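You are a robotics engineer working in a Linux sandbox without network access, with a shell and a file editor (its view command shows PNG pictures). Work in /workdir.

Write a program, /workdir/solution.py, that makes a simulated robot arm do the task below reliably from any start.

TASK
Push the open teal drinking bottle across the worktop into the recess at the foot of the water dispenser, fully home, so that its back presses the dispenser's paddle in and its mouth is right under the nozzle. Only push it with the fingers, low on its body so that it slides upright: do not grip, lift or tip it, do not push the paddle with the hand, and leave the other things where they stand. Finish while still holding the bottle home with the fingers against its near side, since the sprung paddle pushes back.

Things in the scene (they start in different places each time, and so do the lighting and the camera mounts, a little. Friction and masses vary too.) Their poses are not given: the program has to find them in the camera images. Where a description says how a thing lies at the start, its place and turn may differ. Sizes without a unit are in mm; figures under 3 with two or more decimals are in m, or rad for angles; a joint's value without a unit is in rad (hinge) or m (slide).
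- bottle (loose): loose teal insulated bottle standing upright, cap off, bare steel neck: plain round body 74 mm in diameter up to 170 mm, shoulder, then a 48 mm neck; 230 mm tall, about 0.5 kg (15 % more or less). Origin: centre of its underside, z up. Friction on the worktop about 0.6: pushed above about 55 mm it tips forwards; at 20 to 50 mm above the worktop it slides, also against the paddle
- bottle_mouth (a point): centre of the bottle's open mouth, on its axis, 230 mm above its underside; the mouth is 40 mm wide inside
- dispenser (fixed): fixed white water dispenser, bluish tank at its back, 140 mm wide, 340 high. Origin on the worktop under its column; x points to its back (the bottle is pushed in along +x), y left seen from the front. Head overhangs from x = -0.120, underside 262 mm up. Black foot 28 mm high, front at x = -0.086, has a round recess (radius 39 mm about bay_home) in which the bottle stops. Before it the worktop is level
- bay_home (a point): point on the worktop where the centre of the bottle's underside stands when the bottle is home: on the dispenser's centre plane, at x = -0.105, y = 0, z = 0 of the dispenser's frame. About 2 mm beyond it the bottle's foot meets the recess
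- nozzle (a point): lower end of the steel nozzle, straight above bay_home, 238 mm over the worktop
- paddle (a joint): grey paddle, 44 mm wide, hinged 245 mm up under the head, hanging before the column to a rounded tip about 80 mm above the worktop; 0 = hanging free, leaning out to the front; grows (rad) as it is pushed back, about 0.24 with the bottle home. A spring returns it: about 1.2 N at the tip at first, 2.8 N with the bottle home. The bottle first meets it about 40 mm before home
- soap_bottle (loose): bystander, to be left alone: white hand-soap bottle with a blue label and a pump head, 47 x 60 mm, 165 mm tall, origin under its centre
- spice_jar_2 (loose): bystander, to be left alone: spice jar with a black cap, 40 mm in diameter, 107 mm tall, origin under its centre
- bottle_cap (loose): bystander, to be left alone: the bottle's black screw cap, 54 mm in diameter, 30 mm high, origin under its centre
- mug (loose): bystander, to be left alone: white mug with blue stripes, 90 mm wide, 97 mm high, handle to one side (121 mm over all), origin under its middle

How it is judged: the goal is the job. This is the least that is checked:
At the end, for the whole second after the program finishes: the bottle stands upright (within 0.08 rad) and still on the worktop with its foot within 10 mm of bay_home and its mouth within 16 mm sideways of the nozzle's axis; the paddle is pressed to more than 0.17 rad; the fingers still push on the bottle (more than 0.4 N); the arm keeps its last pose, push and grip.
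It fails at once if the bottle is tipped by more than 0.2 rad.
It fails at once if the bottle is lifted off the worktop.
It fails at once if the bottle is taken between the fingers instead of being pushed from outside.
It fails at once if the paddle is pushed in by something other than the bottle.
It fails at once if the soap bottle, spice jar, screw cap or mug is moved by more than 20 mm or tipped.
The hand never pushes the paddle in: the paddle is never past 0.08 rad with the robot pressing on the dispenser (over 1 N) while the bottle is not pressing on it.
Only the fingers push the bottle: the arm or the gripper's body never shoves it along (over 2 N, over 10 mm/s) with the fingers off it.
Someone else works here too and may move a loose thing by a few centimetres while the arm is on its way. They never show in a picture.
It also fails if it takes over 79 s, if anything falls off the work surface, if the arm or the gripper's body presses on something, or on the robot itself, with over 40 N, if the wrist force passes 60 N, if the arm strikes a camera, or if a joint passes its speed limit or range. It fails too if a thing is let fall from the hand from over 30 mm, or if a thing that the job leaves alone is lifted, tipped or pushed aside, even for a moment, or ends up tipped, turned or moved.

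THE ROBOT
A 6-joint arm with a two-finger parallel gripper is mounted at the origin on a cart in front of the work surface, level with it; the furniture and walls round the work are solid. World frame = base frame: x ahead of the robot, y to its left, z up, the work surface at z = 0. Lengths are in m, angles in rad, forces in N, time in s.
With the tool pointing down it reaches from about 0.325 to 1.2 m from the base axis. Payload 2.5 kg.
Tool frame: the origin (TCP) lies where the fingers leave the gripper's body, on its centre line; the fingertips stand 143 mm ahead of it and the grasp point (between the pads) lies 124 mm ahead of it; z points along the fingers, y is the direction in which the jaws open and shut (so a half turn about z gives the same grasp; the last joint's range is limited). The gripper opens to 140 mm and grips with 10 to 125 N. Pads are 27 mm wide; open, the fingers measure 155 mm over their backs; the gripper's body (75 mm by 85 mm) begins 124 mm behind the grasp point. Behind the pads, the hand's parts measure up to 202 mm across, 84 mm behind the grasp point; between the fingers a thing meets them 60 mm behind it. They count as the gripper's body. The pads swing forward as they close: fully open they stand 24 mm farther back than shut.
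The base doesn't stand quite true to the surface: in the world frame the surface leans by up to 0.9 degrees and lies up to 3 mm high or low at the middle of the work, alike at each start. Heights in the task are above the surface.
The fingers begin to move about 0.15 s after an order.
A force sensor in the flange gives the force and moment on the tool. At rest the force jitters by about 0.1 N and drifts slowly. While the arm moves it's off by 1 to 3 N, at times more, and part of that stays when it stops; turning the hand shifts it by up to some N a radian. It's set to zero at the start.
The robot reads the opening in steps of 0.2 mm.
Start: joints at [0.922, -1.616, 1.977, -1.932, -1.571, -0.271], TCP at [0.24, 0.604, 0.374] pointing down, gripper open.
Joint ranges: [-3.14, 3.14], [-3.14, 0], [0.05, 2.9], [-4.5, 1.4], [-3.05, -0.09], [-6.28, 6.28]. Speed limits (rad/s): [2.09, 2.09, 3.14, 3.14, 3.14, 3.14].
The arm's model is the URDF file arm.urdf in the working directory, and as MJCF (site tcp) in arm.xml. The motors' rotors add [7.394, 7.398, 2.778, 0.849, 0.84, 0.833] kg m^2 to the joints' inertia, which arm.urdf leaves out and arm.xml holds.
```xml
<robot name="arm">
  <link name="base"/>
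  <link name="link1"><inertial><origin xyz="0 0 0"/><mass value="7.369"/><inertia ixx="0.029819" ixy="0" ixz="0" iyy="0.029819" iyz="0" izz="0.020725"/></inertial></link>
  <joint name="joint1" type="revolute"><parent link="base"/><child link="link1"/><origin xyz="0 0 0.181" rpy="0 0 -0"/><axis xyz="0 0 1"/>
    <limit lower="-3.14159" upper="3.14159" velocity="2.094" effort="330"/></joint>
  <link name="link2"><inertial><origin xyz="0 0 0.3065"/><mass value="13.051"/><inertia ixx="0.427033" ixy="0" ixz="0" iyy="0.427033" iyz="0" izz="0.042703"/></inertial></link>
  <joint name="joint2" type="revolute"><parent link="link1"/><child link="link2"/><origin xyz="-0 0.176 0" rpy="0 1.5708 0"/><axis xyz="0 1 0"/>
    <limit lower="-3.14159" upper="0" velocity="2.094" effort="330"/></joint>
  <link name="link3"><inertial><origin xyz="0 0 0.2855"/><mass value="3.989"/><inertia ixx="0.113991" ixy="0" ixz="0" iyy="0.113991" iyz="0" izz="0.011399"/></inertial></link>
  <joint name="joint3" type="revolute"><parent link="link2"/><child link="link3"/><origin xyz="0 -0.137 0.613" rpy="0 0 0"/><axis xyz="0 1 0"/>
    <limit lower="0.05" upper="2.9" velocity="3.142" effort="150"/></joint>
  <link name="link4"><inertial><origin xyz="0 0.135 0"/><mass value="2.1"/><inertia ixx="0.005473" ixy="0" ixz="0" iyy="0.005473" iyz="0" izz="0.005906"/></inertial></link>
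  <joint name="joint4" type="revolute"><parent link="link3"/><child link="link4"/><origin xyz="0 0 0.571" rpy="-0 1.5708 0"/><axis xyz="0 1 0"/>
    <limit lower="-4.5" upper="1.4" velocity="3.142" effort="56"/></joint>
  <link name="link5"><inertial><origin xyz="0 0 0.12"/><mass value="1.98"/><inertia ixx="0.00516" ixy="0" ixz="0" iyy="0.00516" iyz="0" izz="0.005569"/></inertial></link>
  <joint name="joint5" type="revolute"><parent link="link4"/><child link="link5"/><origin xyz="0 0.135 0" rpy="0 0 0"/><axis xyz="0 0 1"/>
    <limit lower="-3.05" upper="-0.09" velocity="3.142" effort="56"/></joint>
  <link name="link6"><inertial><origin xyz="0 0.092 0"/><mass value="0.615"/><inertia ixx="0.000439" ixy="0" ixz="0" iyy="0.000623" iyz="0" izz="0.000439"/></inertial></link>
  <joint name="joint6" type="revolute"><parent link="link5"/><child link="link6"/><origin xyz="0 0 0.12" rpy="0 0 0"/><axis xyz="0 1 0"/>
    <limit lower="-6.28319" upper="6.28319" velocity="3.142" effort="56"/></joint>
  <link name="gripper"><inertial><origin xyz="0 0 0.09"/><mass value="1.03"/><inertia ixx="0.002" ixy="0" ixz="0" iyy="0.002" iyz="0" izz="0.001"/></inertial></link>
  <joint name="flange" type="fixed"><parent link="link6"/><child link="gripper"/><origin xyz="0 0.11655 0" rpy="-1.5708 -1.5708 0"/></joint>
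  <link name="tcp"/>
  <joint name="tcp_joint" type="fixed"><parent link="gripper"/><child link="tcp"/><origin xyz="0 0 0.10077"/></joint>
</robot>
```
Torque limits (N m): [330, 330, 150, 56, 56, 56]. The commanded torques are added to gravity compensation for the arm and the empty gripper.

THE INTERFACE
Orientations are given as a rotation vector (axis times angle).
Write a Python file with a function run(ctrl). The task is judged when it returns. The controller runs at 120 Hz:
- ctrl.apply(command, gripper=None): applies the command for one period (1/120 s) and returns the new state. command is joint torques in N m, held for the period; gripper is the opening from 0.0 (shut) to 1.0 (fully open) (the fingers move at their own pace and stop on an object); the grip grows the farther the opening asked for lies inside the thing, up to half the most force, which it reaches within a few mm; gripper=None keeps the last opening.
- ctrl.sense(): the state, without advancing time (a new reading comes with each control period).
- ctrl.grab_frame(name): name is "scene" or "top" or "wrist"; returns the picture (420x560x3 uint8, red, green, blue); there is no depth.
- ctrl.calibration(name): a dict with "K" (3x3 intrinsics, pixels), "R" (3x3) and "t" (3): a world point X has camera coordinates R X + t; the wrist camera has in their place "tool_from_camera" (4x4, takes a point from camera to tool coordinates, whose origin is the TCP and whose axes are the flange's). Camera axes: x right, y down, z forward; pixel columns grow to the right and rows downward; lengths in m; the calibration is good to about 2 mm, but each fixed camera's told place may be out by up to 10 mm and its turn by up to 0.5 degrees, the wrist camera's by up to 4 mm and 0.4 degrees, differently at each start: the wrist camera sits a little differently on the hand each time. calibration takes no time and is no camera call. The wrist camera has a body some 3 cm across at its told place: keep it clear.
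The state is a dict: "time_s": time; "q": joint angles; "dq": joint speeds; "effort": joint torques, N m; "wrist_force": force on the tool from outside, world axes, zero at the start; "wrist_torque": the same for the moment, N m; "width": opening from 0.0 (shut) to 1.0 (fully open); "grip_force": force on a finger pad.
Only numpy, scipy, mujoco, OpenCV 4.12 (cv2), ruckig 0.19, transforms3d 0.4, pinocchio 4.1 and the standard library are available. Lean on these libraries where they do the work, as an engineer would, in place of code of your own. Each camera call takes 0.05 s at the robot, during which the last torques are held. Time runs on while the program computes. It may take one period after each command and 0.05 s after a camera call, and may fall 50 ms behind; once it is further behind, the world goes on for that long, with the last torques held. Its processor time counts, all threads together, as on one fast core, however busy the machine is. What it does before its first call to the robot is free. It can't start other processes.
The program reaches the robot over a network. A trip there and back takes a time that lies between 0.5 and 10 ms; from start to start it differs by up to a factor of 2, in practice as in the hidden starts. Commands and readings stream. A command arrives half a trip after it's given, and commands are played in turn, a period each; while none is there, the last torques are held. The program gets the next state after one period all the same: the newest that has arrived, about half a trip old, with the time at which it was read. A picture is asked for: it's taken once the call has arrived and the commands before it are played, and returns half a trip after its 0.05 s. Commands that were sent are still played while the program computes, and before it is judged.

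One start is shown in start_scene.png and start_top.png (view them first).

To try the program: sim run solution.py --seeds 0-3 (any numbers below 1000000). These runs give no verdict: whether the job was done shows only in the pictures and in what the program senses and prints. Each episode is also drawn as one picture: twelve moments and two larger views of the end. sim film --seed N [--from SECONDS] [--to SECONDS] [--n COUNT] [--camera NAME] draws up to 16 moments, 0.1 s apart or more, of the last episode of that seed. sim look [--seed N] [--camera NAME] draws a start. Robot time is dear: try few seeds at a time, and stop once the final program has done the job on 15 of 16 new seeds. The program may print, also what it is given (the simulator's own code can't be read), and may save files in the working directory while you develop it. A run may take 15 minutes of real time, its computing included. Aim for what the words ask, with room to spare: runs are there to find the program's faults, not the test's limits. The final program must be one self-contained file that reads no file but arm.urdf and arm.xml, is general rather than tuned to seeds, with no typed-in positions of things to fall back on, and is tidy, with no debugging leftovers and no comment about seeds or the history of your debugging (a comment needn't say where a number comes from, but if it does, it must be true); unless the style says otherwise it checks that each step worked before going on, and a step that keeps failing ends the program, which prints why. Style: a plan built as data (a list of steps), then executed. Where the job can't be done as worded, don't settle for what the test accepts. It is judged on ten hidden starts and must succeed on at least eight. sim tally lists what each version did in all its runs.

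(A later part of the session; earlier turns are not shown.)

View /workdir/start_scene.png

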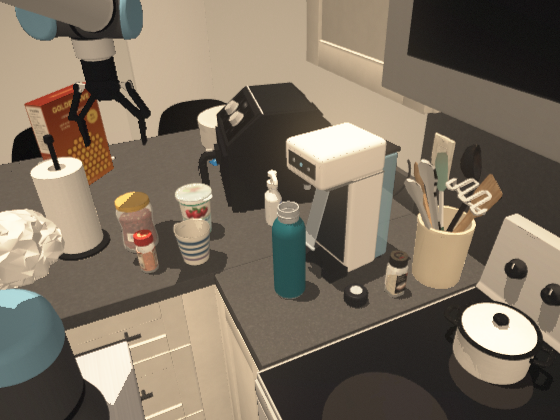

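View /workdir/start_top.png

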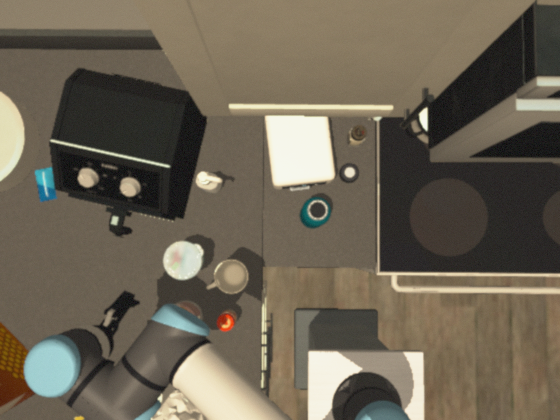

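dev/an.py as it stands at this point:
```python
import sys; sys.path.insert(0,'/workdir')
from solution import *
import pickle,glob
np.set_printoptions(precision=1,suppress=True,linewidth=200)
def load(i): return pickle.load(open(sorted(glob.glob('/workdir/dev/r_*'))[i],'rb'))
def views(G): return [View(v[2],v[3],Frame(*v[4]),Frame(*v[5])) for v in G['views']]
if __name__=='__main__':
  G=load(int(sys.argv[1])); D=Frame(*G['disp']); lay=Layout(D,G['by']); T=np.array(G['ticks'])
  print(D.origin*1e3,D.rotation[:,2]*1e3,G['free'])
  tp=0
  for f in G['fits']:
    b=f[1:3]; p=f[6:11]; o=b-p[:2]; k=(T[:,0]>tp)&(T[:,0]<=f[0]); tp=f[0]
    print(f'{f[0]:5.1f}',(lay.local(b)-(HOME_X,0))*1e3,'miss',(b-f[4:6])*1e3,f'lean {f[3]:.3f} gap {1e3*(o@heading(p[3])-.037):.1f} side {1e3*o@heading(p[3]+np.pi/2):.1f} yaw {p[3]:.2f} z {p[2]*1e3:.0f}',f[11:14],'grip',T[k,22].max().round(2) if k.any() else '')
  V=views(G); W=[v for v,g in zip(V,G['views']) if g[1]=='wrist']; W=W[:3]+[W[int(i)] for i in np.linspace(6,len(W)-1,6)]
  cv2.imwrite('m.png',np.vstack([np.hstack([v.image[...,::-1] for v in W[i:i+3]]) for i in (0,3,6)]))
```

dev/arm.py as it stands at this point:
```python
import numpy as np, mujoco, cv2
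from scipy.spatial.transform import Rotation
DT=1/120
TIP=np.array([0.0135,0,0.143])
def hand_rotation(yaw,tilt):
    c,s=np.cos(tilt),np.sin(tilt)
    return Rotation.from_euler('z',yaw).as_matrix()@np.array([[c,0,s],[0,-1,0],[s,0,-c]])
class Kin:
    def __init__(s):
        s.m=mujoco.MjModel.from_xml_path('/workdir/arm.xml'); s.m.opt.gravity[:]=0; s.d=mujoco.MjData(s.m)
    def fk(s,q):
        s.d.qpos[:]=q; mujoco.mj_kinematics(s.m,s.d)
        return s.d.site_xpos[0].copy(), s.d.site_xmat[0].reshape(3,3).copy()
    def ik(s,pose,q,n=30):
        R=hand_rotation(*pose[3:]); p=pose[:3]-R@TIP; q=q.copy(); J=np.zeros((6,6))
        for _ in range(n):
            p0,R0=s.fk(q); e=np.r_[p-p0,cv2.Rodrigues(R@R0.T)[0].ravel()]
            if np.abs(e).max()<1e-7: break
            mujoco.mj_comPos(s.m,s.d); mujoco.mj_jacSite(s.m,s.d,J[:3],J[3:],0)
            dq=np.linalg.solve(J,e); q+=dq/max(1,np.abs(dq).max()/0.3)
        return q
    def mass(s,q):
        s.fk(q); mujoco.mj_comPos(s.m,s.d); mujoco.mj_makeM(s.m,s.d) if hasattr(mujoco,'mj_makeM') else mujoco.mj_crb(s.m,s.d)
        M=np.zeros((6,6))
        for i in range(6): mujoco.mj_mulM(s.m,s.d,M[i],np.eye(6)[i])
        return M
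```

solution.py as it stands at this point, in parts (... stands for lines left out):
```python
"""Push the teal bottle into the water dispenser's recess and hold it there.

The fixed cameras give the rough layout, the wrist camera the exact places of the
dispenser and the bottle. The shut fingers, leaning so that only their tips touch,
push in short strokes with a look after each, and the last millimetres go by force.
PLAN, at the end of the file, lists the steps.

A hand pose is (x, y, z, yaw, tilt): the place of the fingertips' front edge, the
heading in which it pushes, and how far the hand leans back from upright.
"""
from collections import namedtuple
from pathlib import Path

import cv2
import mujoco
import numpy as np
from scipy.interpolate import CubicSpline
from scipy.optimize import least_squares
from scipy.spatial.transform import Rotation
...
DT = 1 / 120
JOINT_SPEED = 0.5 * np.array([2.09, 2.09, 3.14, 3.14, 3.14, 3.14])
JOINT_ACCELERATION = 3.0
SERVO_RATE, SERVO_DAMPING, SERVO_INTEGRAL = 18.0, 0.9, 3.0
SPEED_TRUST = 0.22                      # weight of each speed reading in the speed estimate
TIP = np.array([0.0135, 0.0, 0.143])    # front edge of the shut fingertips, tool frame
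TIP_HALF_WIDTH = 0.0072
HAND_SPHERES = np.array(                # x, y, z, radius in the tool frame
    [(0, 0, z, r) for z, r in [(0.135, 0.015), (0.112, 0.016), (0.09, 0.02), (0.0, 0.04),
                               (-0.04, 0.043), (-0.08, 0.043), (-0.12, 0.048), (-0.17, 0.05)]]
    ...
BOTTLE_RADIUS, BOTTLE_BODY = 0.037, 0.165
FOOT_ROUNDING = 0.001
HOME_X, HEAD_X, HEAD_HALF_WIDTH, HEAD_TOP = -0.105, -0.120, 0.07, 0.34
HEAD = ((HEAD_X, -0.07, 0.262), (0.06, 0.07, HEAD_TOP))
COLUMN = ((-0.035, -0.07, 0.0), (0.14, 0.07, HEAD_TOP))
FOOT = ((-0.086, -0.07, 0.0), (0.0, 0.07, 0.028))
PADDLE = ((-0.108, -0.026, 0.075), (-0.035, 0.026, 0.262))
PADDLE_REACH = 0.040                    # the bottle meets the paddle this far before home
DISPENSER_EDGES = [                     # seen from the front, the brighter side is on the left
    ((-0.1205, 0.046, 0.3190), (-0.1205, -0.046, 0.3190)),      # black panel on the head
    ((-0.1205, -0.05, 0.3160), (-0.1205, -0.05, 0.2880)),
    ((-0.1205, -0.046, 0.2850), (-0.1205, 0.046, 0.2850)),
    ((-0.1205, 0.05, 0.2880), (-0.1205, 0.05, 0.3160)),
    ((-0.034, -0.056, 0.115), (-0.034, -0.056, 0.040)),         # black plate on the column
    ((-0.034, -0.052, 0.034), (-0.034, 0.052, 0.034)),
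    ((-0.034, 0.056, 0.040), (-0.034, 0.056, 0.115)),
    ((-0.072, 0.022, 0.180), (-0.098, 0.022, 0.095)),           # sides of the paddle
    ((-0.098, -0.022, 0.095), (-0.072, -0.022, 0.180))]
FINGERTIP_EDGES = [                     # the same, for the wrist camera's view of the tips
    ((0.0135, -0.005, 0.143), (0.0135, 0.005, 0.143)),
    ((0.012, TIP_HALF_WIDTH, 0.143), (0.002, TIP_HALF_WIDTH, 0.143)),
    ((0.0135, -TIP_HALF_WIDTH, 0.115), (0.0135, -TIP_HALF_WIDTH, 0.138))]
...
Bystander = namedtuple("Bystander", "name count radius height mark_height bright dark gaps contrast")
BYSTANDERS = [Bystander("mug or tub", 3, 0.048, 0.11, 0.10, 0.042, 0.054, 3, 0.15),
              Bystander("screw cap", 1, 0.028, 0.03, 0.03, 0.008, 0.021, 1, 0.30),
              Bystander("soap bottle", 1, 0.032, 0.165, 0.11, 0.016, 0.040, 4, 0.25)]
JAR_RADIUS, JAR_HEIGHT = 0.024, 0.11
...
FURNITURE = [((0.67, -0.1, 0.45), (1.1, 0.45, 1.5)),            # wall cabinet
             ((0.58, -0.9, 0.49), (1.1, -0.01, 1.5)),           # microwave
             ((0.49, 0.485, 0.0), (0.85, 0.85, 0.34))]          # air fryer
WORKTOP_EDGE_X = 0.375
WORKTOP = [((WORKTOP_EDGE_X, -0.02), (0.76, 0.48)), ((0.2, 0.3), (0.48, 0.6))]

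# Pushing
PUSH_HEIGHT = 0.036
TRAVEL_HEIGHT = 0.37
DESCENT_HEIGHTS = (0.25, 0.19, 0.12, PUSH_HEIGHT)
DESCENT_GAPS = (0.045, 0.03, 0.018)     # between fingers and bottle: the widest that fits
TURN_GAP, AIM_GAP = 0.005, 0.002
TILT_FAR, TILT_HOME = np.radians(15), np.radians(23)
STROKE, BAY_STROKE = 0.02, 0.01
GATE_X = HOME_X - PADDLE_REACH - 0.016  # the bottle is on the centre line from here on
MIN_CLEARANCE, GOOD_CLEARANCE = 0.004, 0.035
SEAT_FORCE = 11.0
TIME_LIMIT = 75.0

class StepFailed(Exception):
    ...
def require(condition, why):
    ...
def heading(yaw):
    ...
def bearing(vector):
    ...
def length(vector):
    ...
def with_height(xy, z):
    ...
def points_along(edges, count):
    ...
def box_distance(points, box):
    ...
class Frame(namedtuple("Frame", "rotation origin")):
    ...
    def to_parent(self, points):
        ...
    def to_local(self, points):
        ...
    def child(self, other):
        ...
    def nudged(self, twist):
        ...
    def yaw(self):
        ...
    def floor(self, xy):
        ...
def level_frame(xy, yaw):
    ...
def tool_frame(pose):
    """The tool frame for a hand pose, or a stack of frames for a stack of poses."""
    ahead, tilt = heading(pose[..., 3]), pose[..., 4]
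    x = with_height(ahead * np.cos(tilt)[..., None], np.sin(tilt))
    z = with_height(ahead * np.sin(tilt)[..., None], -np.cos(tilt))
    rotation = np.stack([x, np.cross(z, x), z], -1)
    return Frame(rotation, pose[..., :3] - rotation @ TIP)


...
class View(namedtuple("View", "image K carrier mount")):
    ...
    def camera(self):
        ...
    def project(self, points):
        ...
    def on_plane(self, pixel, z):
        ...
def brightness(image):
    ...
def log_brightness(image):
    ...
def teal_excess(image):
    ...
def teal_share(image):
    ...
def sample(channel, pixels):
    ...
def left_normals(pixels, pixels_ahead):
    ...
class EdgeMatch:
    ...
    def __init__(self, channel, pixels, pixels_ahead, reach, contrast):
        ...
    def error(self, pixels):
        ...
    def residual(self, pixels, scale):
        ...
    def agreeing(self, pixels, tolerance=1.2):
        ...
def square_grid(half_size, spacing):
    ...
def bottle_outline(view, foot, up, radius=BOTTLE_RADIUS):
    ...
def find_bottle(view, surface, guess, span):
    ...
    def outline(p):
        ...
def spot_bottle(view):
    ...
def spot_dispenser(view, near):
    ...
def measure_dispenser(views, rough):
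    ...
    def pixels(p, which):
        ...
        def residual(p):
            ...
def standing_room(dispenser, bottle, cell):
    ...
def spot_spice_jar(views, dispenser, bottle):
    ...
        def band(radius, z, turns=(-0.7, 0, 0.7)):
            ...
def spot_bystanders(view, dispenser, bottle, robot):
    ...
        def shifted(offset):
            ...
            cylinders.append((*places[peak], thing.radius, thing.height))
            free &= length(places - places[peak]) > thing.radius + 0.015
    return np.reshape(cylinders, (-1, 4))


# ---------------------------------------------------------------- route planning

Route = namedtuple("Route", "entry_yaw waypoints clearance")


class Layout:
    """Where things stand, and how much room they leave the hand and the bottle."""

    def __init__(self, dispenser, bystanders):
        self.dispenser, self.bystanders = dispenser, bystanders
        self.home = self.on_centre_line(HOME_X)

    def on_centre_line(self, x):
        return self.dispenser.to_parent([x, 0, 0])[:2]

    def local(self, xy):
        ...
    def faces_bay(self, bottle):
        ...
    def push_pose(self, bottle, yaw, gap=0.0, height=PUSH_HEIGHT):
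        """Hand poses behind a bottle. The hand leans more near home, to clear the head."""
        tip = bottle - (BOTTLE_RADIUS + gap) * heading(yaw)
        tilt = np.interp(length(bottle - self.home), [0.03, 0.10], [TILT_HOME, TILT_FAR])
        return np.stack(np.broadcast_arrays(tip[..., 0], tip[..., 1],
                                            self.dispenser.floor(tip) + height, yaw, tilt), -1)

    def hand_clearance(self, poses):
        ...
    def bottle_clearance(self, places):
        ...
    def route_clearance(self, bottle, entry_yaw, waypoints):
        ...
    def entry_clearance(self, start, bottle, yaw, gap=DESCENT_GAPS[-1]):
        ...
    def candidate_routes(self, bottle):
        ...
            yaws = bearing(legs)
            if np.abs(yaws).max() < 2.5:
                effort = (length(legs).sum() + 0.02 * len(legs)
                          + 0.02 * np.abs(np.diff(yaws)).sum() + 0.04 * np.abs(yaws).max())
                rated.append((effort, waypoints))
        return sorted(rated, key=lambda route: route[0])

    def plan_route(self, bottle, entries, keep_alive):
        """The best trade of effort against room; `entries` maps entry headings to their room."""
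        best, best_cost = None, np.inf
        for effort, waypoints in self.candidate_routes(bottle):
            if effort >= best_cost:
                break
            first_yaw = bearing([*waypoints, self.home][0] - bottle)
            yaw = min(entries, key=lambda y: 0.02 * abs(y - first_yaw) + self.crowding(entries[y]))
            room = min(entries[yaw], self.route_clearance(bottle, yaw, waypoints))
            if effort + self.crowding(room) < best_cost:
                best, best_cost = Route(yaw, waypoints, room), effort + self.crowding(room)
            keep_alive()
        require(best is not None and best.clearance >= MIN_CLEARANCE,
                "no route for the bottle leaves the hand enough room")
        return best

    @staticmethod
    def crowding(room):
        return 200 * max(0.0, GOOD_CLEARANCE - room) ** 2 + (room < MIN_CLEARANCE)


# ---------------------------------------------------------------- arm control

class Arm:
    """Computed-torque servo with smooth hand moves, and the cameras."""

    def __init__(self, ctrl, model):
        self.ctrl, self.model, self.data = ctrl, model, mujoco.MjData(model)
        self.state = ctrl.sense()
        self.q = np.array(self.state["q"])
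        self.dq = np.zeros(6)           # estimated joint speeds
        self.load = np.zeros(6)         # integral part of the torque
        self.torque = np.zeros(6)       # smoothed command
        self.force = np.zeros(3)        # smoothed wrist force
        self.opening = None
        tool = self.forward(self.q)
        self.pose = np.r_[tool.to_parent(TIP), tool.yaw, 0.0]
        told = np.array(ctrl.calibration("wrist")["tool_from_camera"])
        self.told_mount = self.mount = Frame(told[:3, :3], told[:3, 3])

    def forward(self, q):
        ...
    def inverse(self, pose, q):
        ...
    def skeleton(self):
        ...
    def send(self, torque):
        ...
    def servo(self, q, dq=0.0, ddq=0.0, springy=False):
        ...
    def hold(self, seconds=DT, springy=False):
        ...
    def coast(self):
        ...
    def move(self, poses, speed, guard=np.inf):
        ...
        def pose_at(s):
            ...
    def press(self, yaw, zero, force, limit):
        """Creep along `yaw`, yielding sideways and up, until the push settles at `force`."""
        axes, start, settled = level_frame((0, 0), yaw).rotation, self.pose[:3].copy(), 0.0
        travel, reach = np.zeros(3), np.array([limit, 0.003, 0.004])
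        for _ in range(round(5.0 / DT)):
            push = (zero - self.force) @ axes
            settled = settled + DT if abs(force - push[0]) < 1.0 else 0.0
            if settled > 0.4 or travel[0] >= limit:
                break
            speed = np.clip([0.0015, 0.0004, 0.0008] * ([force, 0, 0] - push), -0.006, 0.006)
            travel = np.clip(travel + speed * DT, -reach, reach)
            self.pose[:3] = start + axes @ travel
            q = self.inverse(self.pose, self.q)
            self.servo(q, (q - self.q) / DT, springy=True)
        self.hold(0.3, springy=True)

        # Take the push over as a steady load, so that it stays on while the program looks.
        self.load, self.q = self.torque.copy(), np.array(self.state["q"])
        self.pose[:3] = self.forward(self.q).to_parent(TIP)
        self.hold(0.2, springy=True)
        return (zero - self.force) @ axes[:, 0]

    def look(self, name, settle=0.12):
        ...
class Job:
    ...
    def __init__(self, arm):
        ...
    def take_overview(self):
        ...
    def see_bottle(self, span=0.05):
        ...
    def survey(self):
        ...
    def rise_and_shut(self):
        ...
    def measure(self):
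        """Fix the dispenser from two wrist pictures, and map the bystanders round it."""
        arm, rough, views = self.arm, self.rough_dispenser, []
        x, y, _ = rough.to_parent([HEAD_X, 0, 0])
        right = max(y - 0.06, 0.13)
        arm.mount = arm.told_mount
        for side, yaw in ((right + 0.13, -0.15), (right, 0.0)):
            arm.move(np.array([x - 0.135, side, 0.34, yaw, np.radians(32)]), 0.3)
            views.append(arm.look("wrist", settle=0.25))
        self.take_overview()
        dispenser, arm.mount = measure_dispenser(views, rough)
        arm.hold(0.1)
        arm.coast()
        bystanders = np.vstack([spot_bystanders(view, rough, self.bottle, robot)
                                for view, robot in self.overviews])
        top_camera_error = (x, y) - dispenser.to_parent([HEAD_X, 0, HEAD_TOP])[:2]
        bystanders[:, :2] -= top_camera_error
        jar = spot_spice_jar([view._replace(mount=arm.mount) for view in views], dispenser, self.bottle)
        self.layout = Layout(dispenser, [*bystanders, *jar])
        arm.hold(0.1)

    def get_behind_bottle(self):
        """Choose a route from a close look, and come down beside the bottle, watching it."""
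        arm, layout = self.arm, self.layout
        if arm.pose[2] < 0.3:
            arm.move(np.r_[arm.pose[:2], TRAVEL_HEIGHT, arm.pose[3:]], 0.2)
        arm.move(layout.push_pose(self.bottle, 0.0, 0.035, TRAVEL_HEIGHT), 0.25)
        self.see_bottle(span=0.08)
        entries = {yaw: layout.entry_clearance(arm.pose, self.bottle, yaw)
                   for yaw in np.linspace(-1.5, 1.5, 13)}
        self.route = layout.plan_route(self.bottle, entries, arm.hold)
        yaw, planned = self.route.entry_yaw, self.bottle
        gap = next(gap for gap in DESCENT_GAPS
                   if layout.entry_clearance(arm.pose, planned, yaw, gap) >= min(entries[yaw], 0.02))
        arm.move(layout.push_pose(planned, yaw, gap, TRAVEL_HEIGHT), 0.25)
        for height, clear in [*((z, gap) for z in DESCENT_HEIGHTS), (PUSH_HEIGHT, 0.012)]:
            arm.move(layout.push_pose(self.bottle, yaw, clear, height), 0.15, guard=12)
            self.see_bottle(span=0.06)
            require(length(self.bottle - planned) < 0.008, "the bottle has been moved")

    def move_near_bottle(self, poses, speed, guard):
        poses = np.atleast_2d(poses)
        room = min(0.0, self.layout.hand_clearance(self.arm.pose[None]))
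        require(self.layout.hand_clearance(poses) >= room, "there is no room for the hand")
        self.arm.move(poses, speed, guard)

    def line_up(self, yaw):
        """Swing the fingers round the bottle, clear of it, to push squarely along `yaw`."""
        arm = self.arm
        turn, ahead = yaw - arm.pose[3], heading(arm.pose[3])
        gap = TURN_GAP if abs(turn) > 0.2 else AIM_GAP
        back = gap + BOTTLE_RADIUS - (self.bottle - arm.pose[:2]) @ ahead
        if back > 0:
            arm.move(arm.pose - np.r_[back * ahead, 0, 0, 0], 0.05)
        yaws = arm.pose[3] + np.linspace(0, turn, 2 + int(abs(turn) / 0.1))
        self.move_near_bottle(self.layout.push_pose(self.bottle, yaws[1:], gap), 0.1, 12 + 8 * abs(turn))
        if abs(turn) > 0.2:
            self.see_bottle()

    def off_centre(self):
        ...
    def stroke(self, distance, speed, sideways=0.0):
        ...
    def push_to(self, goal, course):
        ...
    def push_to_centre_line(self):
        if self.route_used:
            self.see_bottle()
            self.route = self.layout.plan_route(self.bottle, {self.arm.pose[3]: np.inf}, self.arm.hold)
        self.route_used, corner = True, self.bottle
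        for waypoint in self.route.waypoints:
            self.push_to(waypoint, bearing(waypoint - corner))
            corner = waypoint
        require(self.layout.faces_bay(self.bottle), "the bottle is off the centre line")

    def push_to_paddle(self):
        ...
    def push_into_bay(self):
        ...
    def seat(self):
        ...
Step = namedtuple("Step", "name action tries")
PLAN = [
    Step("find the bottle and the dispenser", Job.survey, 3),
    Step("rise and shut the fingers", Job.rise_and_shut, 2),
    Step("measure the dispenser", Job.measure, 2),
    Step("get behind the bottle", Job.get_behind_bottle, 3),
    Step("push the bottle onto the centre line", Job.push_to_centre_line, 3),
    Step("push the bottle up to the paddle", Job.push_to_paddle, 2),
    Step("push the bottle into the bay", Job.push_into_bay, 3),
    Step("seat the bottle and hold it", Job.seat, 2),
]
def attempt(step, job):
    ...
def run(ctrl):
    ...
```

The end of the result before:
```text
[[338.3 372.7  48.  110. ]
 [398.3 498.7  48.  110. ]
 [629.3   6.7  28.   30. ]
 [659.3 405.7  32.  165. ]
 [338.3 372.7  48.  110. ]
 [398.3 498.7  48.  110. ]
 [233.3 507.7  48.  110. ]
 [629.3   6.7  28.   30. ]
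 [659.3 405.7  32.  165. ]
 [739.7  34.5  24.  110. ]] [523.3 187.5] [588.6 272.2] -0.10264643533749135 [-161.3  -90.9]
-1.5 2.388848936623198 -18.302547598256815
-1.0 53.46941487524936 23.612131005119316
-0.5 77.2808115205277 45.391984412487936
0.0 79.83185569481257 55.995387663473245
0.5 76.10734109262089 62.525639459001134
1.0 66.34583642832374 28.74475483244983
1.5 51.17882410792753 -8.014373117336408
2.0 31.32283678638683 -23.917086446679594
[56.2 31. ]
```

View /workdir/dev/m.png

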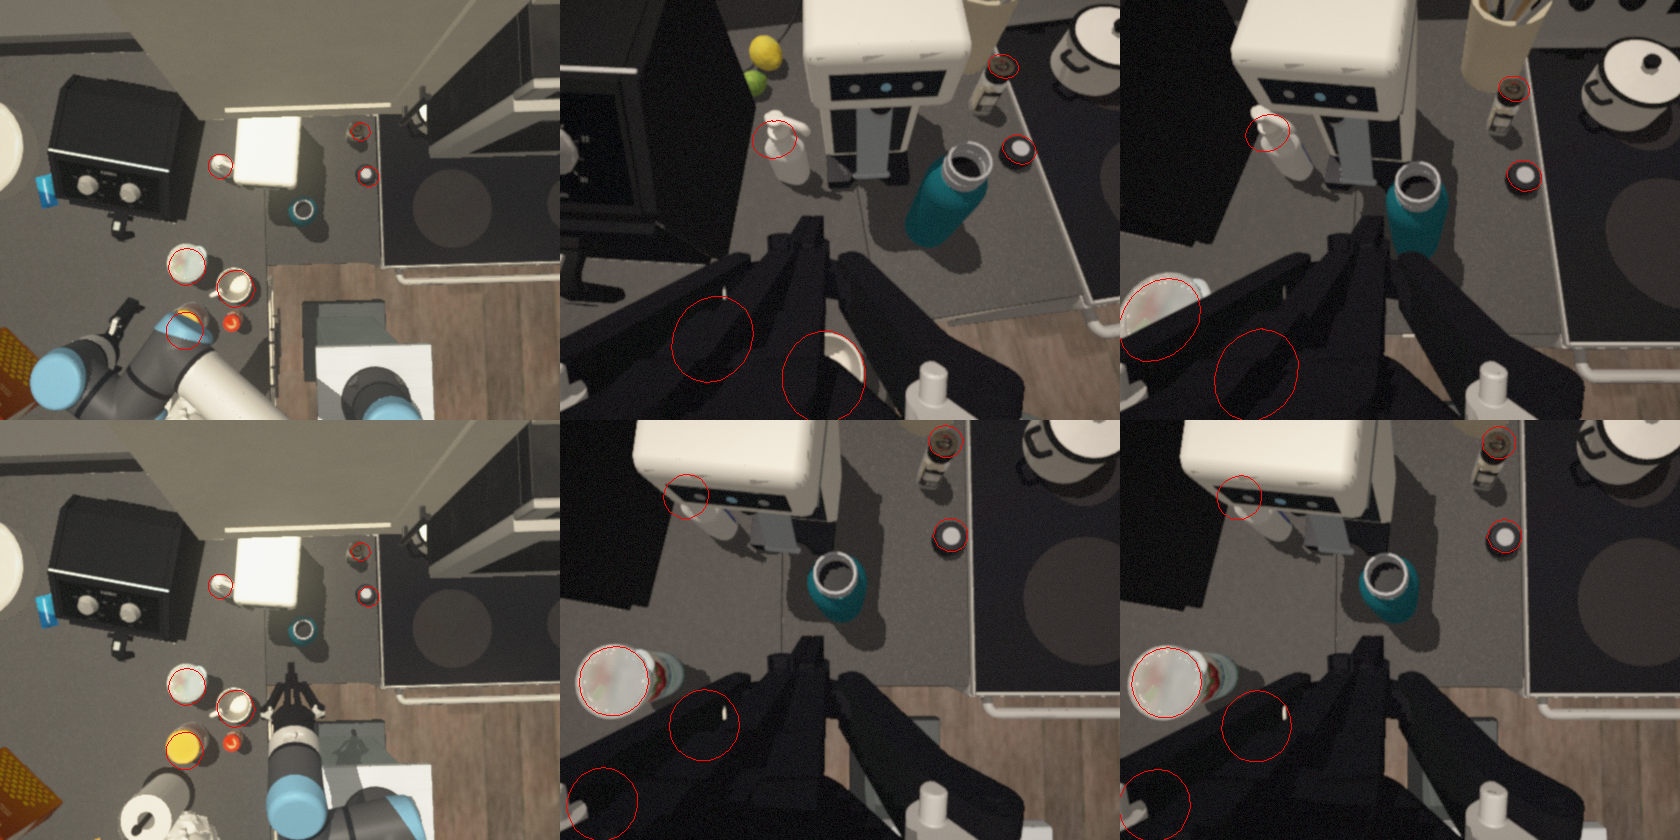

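```bash
cd /workdir/dev; cat > t8.py <<'E'
from an import *
np.set_printoptions(precision=3)
G=load(7); D=Frame(*G['disp']); lay=Layout(D,G['by']); b=G['fits'][1][1:3]; p=G['fits'][1][6:11]
print({round(y,2):round(lay.entry_clearance(p,b,y),3) for y in np.linspace(-1.5,1.5,13)})
C=lay.candidate_routes(b); print(len(C))
R=[(lay.route_clearance(b,1.25,w),e,bearing(np.diff([b,*w,lay.home],axis=0))) for e,w in C]
for r in R[:8]+sorted(R,key=lambda r:-r[0])[:4]: print(r)
for x in (-.161,-.18,-.2,-.22):
  g=lay.on_centre_line(x); print(x,np.array([lay.hand_clearance(lay.push_pose(g,np.array([y]),0)) for y in np.arange(0,2.3,.25)]))
E
python t8.py | sed 's/np.float64//g'
```

```text
{(-1.5): (-0.008), (-1.25): (0.021), (-1.0): (0.049), (-0.75): (0.076), (-0.5): (0.088), (-0.25): (0.091), (0.0): (0.092), (0.25): (0.091), (0.5): (0.089), (0.75): (0.085), (1.0): (0.079), (1.25): (0.056), (1.5): (0.017)}
207
((-0.007354675911693214), (0.2608043555600976), array([ 1.355, -0.103]))
((-0.005580294702488282), (0.2767943213854747), array([ 1.465, -0.103]))
((-0.005580294702488282), (0.29679432138547474), array([ 1.465,  1.465, -0.103]))
((-8.816486508354121e-05), (0.2988633501918244), array([ 1.497,  1.382, -0.103]))
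((-0.00780355611786333), (0.30116838313018707), array([ 1.382,  1.497, -0.103]))
((-0.001996648400345087), (0.3027929625399335), array([ 1.628, -0.103]))
((-0.0004493225564054862), (0.32830719503863914), array([ 1.8  ,  0.793, -0.103]))
((0.000797255840008497), (0.3309592220179146), array([ 1.895,  1.068, -0.103]))
((0.0015830005594332439), (0.34400405484587276), array([ 2.113,  1.207, -0.103]))
((0.0015830005594332439), (0.35670624971724046), array([ 2.113,  1.424, -0.103]))
((0.0015830005594332439), (0.37874882774577945), array([ 2.113,  1.715, -0.103]))
((0.000797255840008497), (0.3309592220179146), array([ 1.895,  1.068, -0.103]))
-0.161 [ 0.06   0.066  0.058  0.043  0.026  0.009 -0.008 -0.023 -0.024 -0.024]
-0.18 [ 0.048  0.056  0.07   0.056  0.041  0.026  0.011 -0.002 -0.012 -0.024]
-0.2 [ 0.036  0.045  0.06   0.07   0.057  0.044  0.032  0.018 -0.008 -0.031]
-0.22 [ 0.023  0.033  0.049  0.068  0.076  0.064  0.052  0.032  0.003 -0.026]
```

```bash
cd /workdir; python - <<'E'
s=open('solution.py').read()
def rep(a,b):
    global s
    assert s.count(a)==1,a
    s=s.replace(a,b)
rep('''A hand pose is (x, y, z, yaw, tilt): the place of the fingertips' front edge, the
heading in which it pushes, and how far the hand leans back from upright.''','''A hand pose is (x, y, z, yaw, tilt, roll): the place of the fingertips' front edge, the
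heading in which it pushes, and how far the hand leans back and to its right.''')
rep('''    ahead, tilt = heading(pose[..., 3]), pose[..., 4]
    x = with_height(ahead * np.cos(tilt)[..., None], np.sin(tilt))
    z = with_height(ahead * np.sin(tilt)[..., None], -np.cos(tilt))
    rotation = np.stack([x, np.cross(z, x), z], -1)
''','''    angles = pose[..., [3, 5, 4]] * [1, 1, -1]
    rotation = Rotation.from_euler("ZXY", angles).as_matrix() * [1, -1, -1]
''')
rep('''        """Hand poses behind a bottle. The hand leans more near home, to clear the head."""
''','''        """Hand poses behind a bottle. Near the dispenser the hand leans away from its head."""
''')
rep('''        return np.stack(np.broadcast_arrays(tip[..., 0], tip[..., 1],
                                            self.dispenser.floor(tip) + height, yaw, tilt), -1)
''','''        roll = (np.interp(self.local(bottle)[..., 0], [-0.25, -0.19], [0, SIDE_LEAN])
                * np.sin(self.dispenser.yaw - yaw))
        return np.stack(np.broadcast_arrays(tip[..., 0], tip[..., 1],
                                            self.dispenser.floor(tip) + height, yaw, tilt, roll), -1)
''')
rep("TILT_FAR, TILT_HOME = np.radians(15), np.radians(23)","TILT_FAR, TILT_HOME, SIDE_LEAN = np.radians([15, 23, 11])")
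rep("tool.yaw, 0.0]","tool.yaw, 0.0, 0.0]")
rep("yaw, np.radians(32)])","yaw, np.radians(32), 0.0])")
rep("np.r_[back * ahead, 0, 0, 0]","np.r_[back * ahead, np.zeros(4)]")
rep('''np.array(self.state["q"])
        self.pose[:3] = self''','''np.array(self.state["q"])
        self.dq[:] = 0
        self.pose[:3] = self''')
open('solution.py','w').write(s)
E
cd dev; sed -i 's/f\[11:14\]/f[-3:]/' an.py; cat > mc.py <<'E'
from an import *
import solution as S, time
from multiprocessing import Pool
np.set_printoptions(precision=3)
def one(a):
    seed,lean=a; S.SIDE_LEAN=np.radians(lean); r=np.random.default_rng(seed); U=r.uniform
    while 1:
        yaw=U(-.36,.36); home=np.array([U(.565,.67),U(.11,.33)]); D=level_frame(home-HOME_X*heading(yaw),yaw); b=np.array([U(.44,.6),U(.03,.30)])
        by=np.array([(U(.58,.69),U(.39,.46),.032,.165),(U(.56,.65),U(0,.06),.028,.03),(U(.68,.75),U(.01,.06),.024,.11),(U(.32,.38),U(.36,.41),.048,.11),(.4,.5,.048,.11)])
        lay=Layout(D,by); l=lay.local(b)
        if min(box_distance(l,FOOT),box_distance(l,PADDLE),box_distance(l,COLUMN))>.05 and (length(by[:,:2]-b)-by[:,2]).min()>.055 and min(box_distance(lay.local(by[:,:2]),x).min() for x in (FOOT,COLUMN))>.045: break
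    st=lay.push_pose(b,0.,.035,TRAVEL_HEIGHT); n=[0]
    try:
        en={y:lay.entry_clearance(st,b,y) for y in np.linspace(-1.5,1.5,13)}
        ro=lay.plan_route(b,en,lambda:n.__setitem__(0,n[0]+1)); P=np.array([b,*ro.waypoints,home])
        return ro.clearance,length(np.diff(P,axis=0)).sum(),lay.hand_clearance(st[None]),*l,*b,n[0]
    except StepFailed: return -1,0,lay.hand_clearance(st[None]),*l,*b,n[0]
if __name__=='__main__':
  with Pool(4) as p:
    for lean in (0,8,11,14):
        R=np.array(p.map(one,[(s,lean) for s in range(400)])); print(lean,'fail',(R[:,0]<0).mean(),'<10mm',(R[:,0]<.01).mean(),'<20',(R[:,0]<.02).mean(),'len max',R[:,1].max(),'hover min',R[:,2].min())
        if lean==11: print(R[R[:,0]<0][:,2:])
E
OMP_NUM_THREADS=1 python mc.py; python -c "
from an import *
import arm
print(np.abs(tool_frame(np.array([0,0,0,.4,.3,0])).rotation-arm.hand_rotation(.4,.3)).max(), tool_frame(np.array([0,0,0,0,0,.2])).origin*1e3)"
```

```text
0 fail 0.045 <10mm 0.075 <20 0.1875 len max 0.3563294675364287 hover min 0.08449917055824213
8 fail 0.015 <10mm 0.025 <20 0.1025 len max 0.35164199623791714 hover min 0.08503141368893394
11 fail 0.0125 <10mm 0.025 <20 0.0825 len max 0.35164199623791714 hover min 0.0842237342778496
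[[  0.09   -0.105   0.117   0.539   0.282 192.   ]
 [  0.112  -0.102   0.17    0.568   0.298 176.   ]
 [  0.112  -0.156   0.059   0.6     0.295 175.   ]
 [  0.147  -0.191   0.079   0.471   0.285 237.   ]
 [  0.119  -0.163   0.064   0.573   0.293 210.   ]]
14 fail 0.0125 <10mm 0.0225 <20 0.08 len max 0.35164199623791714 hover min 0.08342284223967192
1.1102230246251565e-16 [-13.5 -28.4 140.1]
```

```bash
cd /workdir; dev/mk.sh; sim run logged.py --seeds 102,28 || (sim run logged.py --seeds 102-102; sim run logged.py --seeds 28-28); cd dev; python an.py -1; python an.py -2; ls -t ../pics | head -2
```

View /workdir/dev/m.png

```text
seed 102: ran (42.14 s, 0.3 s of it while the program computed)
  peaks (forces smoothed over 0.04 s; joint_speed as a share of its limit): {'wrist_N': 10.77, 'joint_speed': 0.5}; upsets: ['bottle was moved 26 mm at 11.2 s']
  printed:
    'get behind the bottle' failed (try 1 of 3): the bottle has been moved
    route [0.499 0.196] 1.25 [[0.533, 0.278]] 0.031 home [0.589 0.272] -0.1
    Bottle seated +2.5 mm along and +0.0 mm across from home, leaning 0.003 rad, held with 10.7 N
    [0.4, 1.9, 6.1, 22.8, 28.1, 33.0, 36.5, 40.8]
    /workdir/dev/r_1799228453.43.pkl
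seed 28: ran (15.41 s, 0.31 s of it while the program computed)
  peaks (forces smoothed over 0.04 s; joint_speed as a share of its limit): {'wrist_N': 1.2, 'joint_speed': 0.4}
  printed:
    'get behind the bottle' failed (try 1 of 3): no route for the bottle leaves the hand enough room
    'get behind the bottle' failed (try 2 of 3): no route for the bottle leaves the hand enough room
    'get behind the bottle' failed (try 3 of 3): no route for the bottle leaves the hand enough room
    Stopping: could not get behind the bottle.
    [0.4, 1.9, 6.7, 14.1]
    /workdir/dev/r_1799228421.88.pkl
seed 28 drawn, picture: /workdir/pics/film_16_28.png
seed 102 drawn, picture: /workdir/pics/film_16_102.png
2 run
[693.  261.4   0.3] [  -2.5    5.3 1000. ] [ 0.6  0.6 -0.2]
  0.2 [-58.3 -80.9] miss [1.7 4.2] lean 0.002 gap -323.5 side -412.7 yaw 1.19 z 230 [ 0.1 -0.  -0.1] grip 0.0
  7.2 [-56.2 -91.1] miss [  1.  -10.4] lean 0.010 gap 36.0 side -10.4 yaw 0.00 z 370 [ 0.7  0.8 -0.2] grip 0.0
 10.9 [-55.3 -90.2] miss [1.1 0.9] lean 0.012 gap 45.9 side -1.0 yaw 1.50 z 251 [-0.  -0.1  0.1] grip 0.0
 11.8 [-80.7 -84.5] miss [-24.7   8.2] lean 0.011 gap 51.4 side 25.2 yaw 1.50 z 191 [-0.2 -0.1  0.1] grip 0.0
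 15.8 [-81.  -85.9] miss [-0.4 -1.3] lean 0.008 gap 34.6 side -1.3 yaw 0.00 z 370 [0.9 0.2 0. ] grip 0.0
 19.2 [-80.4 -84.9] miss [0.7 0.9] lean 0.012 gap 46.1 side -0.4 yaw 1.25 z 251 [0.1 0.  0.3] grip 0.0
 20.1 [-80.4 -84.8] miss [-0.1  0.1] lean 0.010 gap 45.1 side 0.1 yaw 1.25 z 191 [0.  0.  0.2] grip 0.0
 21.0 [-80.5 -84.5] miss [-0.1  0.3] lean 0.008 gap 45.2 side 0.1 yaw 1.25 z 121 [-0.2  0.1  0. ] grip 0.0
 22.1 [-80.8 -84.1] miss [-0.2  0.4] lean 0.006 gap 45.3 side 0.3 yaw 1.25 z 37 [0.1 0.2 0.1] grip 0.0
 22.7 [-81.1 -84.4] miss [-0.3 -0.3] lean 0.006 gap 11.6 side 0.2 yaw 1.25 z 36 [-0.1  0.2 -0.3] grip 0.0
 24.2 [-76.1 -67.2] miss [-0.   0.4] lean 0.003 gap 0.3 side 0.2 yaw 1.18 z 36 [-0.8 -1.6  0.5] grip 1.47
 25.2 [-70.9 -50.2] miss [0.3 0.2] lean 0.003 gap 0.3 side 0.0 yaw 1.18 z 36 [-0.9 -1.6  0.7] grip 0.83
 26.2 [-65.8 -33.1] miss [0.1 0.3] lean 0.003 gap 0.4 side 0.0 yaw 1.18 z 36 [-1.  -1.7  1.1] grip 0.86
 27.1 [-60.8 -16.1] miss [0.2 0.5] lean 0.003 gap 0.5 side 0.0 yaw 1.18 z 36 [-1.1 -1.6  1.7] grip 0.92
 28.1 [-55.8   0.2] miss [0.2 0.2] lean 0.005 gap 0.3 side -0.1 yaw 1.18 z 36 [-0.9 -1.6  1.2] grip 0.98
 28.3 [-55.7   0.5] miss [0.1 0.2] lean 0.005 gap 0.5 side -0.1 yaw 1.18 z 36 [-0.7 -1.1  0.4] grip 0.85
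 31.2 [-55.5   0.1] miss [ 0.1 -0.4] lean 0.004 gap 5.2 side -0.4 yaw -0.10 z 36 [ 0.4 -0.   0.1] grip 0.56
 32.2 [-42.2  -0. ] miss [ 0.8 -0.1] lean 0.003 gap 0.8 side -0.5 yaw -0.10 z 36 [-1.   0.6  0.1] grip 1.61
 33.2 [-41.9  -0. ] miss [ 0.4 -0. ] lean 0.003 gap 2.4 side 0.0 yaw -0.10 z 36 [ 0.6  0.7 -0.3] grip 0.69
 34.1 [-32.1   0. ] miss [ 0.6 -0.1] lean 0.003 gap 0.6 side -0.0 yaw -0.10 z 36 [-3.1  1.1  1.5] grip 1.94
 34.9 [-22.5  -0.1] miss [ 0.6 -0.2] lean 0.004 gap 0.6 side -0.1 yaw -0.10 z 36 [-3.1  1.   1.4] grip 1.87
 35.7 [-13.1  -0. ] miss [ 0.6 -0. ] lean 0.003 gap 0.6 side -0.2 yaw -0.10 z 36 [-3.6  0.8  1.3] grip 2.01
 36.5 [-4.4 -0.1] miss [ 0.6 -0.1] lean 0.003 gap 0.6 side -0.2 yaw -0.10 z 36 [-4.1  1.1  1.4] grip 2.2
 40.4 [2.5 0. ] miss [ 6.9 -0.6] lean 0.003 gap 0.1 side -0.2 yaw -0.10 z 36 [-10.    1.8   2.1] grip 5.3
[688.  135.5   2.5] [  -6.9    5.8 1000. ] None
  0.2 [ 42.1 156.5] miss [1.6 3.8] lean 0.001 gap -227.7 side -448.6 yaw 1.19 z 230 [-0.  -0.1  0. ] grip 0.0
  8.4 [ 43.2 145.3] miss [  3.6 -10.7] lean 0.012 gap 38.6 side -10.7 yaw 0.00 z 371 [-3.6 -0.7 -0.3] grip 0.0
 10.4 [ 43.3 145.5] miss [0.  0.3] lean 0.013 gap 35.0 side 0.3 yaw 0.00 z 371 [-3.4 -0.5 -0.1] grip 0.0
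 12.5 [ 43.2 145.5] miss [-0.1 -0. ] lean 0.014 gap 34.9 side -0.0 yaw 0.00 z 371 [-3.4 -0.6 -0.1] grip 0.0
film_16_102.png
film_16_28.png
Traceback (most recent call last):
  File "/workdir/dev/an.py", line 14, in <module>
    V=views(G); W=[v for v,g in zip(V,G['views']) if g[1]=='wrist']; W=W[:3]+[W[int(i)] for i in np.linspace(6,len(W)-1,6)]
                                                                              ~^^^^^^^^
IndexError: list index out of range
```

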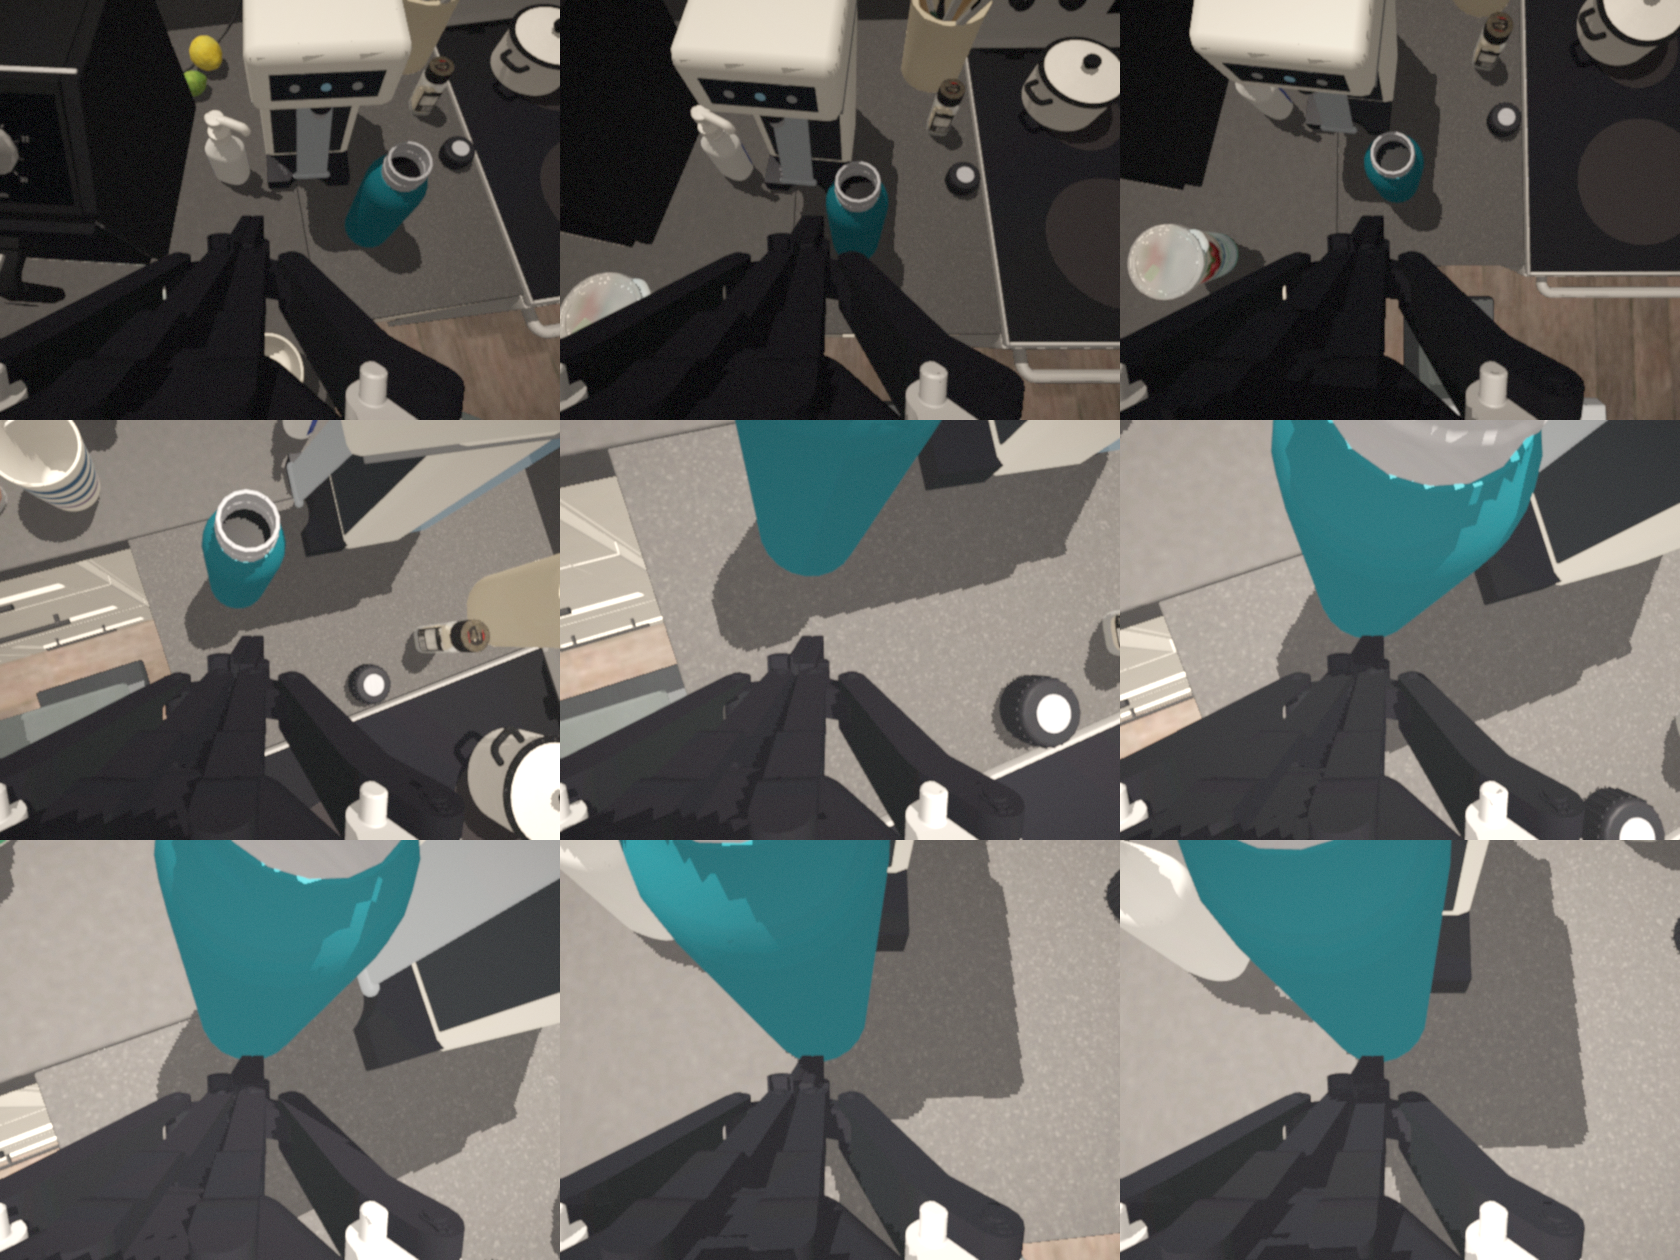

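```bash
cd /workdir; python - <<'E'
s=open('solution.py').read()
def rep(a,b):
    global s
    assert s.count(a)==1,a
    s=s.replace(a,b)
rep("TILT_FAR, TILT_HOME, SIDE_LEAN = np.radians([15, 23, 11])","TILT_FAR, TILT_HOME = np.radians([15, 23])\nSIDE_LEANS = np.radians([11, 0, 5])     # choices for leaning away from the dispenser")
rep('"entry_yaw waypoints clearance")','"cost entry_yaw waypoints clearance")')
rep('''    def __init__(self, dispenser, bystanders):
        self.dispenser, self.bystanders = dispenser, bystanders
''','''    def __init__(self, dispenser, bystanders, side_lean=0.0):
        self.dispenser, self.bystanders, self.side_lean = dispenser, bystanders, side_lean
''')
rep("[0, SIDE_LEAN])","[0, self.side_lean])")
a=s.index("    def plan_route("); b=s.index("# ---------------------------------------------------------------- arm control")
s=s[:a]+'''    def plan_route(self, bottle, entries, keep_alive):
        """The best trade of effort against room; `entries` maps entry headings to their room."""
        best = Route(np.inf, None, None, -np.inf)
        for number, (effort, waypoints) in enumerate(self.candidate_routes(bottle)):
            if effort >= best.cost:
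                break
            if number % 3 == 0:
                keep_alive()
            first_yaw = bearing([*waypoints, self.home][0] - bottle)
            yaw = min(entries, key=lambda y: 0.02 * abs(y - first_yaw) + crowding(entries[y]))
            room = min(entries[yaw], self.route_clearance(bottle, yaw, waypoints))
            if effort + crowding(room) < best.cost:
                best = Route(effort + crowding(room), yaw, waypoints, room)
        return best


def crowding(room):
    return 200 * max(0.0, GOOD_CLEARANCE - room) ** 2 + (room < MIN_CLEARANCE)


def plan_approach(layout, start, bottle, keep_alive):
    """The layout with the best side lean, and its route for a hand that comes from above."""
    plans = []
    for lean in SIDE_LEANS:
        leaning, entries = Layout(layout.dispenser, layout.bystanders, lean), {}
        for yaw in np.linspace(-1.5, 1.5, 13):
            entries[yaw] = leaning.entry_clearance(start, bottle, yaw)
            keep_alive()
        plans.append((leaning, leaning.plan_route(bottle, entries, keep_alive)))
    return min(plans, key=lambda plan: plan[1].cost)


'''+s[b:]
a=s.index("    def get_behind_bottle("); b=s.index("    def move_near_bottle")
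s=s[:a]+'''    def adopt(self, route):
        require(route.clearance >= MIN_CLEARANCE, "no route for the bottle leaves the hand enough room")
        self.route = route

    def get_behind_bottle(self):
        """Choose a route from a close look, and come down beside the bottle, watching it."""
        arm = self.arm
        if arm.pose[2] < 0.3:
            arm.move(np.r_[arm.pose[:2], TRAVEL_HEIGHT, arm.pose[3:]], 0.2)
        arm.move(self.layout.push_pose(self.bottle, 0.0, 0.035, TRAVEL_HEIGHT), 0.25)
        self.see_bottle(span=0.08)
        self.layout, route = plan_approach(self.layout, arm.pose, self.bottle, arm.hold)
        self.adopt(route)

        layout, planned, yaw = self.layout, self.bottle, route.entry_yaw
        gap = next(gap for gap in DESCENT_GAPS
                   if layout.entry_clearance(arm.pose, planned, yaw, gap) >= min(route.clearance, 0.02))
        arm.move(layout.push_pose(planned, yaw, gap, TRAVEL_HEIGHT), 0.25)
        for height, clear in [*((z, gap) for z in DESCENT_HEIGHTS), (PUSH_HEIGHT, 0.012)]:
            arm.move(layout.push_pose(self.bottle, yaw, clear, height), 0.15, guard=12)
            self.see_bottle(span=0.06)
            require(length(self.bottle - planned) < 0.008, "the bottle has been moved")

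'''+s[b:]
rep("self.route = self.layout.plan_route(self.bottle, {self.arm.pose[3]: np.inf}, self.arm.hold)","self.adopt(self.layout.plan_route(self.bottle, {self.arm.pose[3]: np.inf}, self.arm.hold))")
open('solution.py','w').write(s)
s=open('dev/mc.py').read()
s=s.replace("""        en={y:lay.entry_clearance(st,b,y) for y in np.linspace(-1.5,1.5,13)}
        ro=lay.plan_route(b,en,lambda:n.__setitem__(0,n[0]+1));""","""        lay,ro=plan_approach(lay,st,b,lambda:n.__setitem__(0,n[0]+1)); require(ro.clearance>=MIN_CLEARANCE,'');""").replace("(0,8,11,14)","(11,)")
open('dev/mc.py','w').write(s)
E
cd dev; OMP_NUM_THREADS=1 python mc.py; python -c "
from an import *
G=load(-2); lay=Layout(Frame(*G['disp']),G['by']); b=G['fits'][1][1:3]; p=G['fits'][1][6:12]
l,r=plan_approach(lay,p,b,lambda:0); print(l.side_lean,r,np.array(G['by'])*1e3)"
```

```text
11 fail 0.01 <10mm 0.0225 <20 0.0775 len max 0.35164199623791714 hover min 0.08449917055824213
[[  0.112  -0.102   0.17    0.568   0.298 216.   ]
 [  0.112  -0.156   0.059   0.6     0.295 216.   ]
 [  0.147  -0.191   0.079   0.471   0.285 276.   ]
 [  0.119  -0.163   0.064   0.573   0.293 249.   ]]
0.0 Route(cost=np.float64(0.6194610882986423), entry_yaw=np.float64(-0.5), waypoints=[array([0.5, 0.2]), array([0.5, 0.1])], clearance=np.float64(0.005043596880917434)) [[398.8 496.   48.  110. ]
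 [365.8 394.   48.  110. ]
 [566.8  19.   28.   30. ]
 [599.8 451.   32.  165. ]
 [398.8 496.   48.  110. ]
 [365.8 394.   48.  110. ]
 [566.8  19.   28.   30. ]
 [593.8 436.   32.  165. ]]
```

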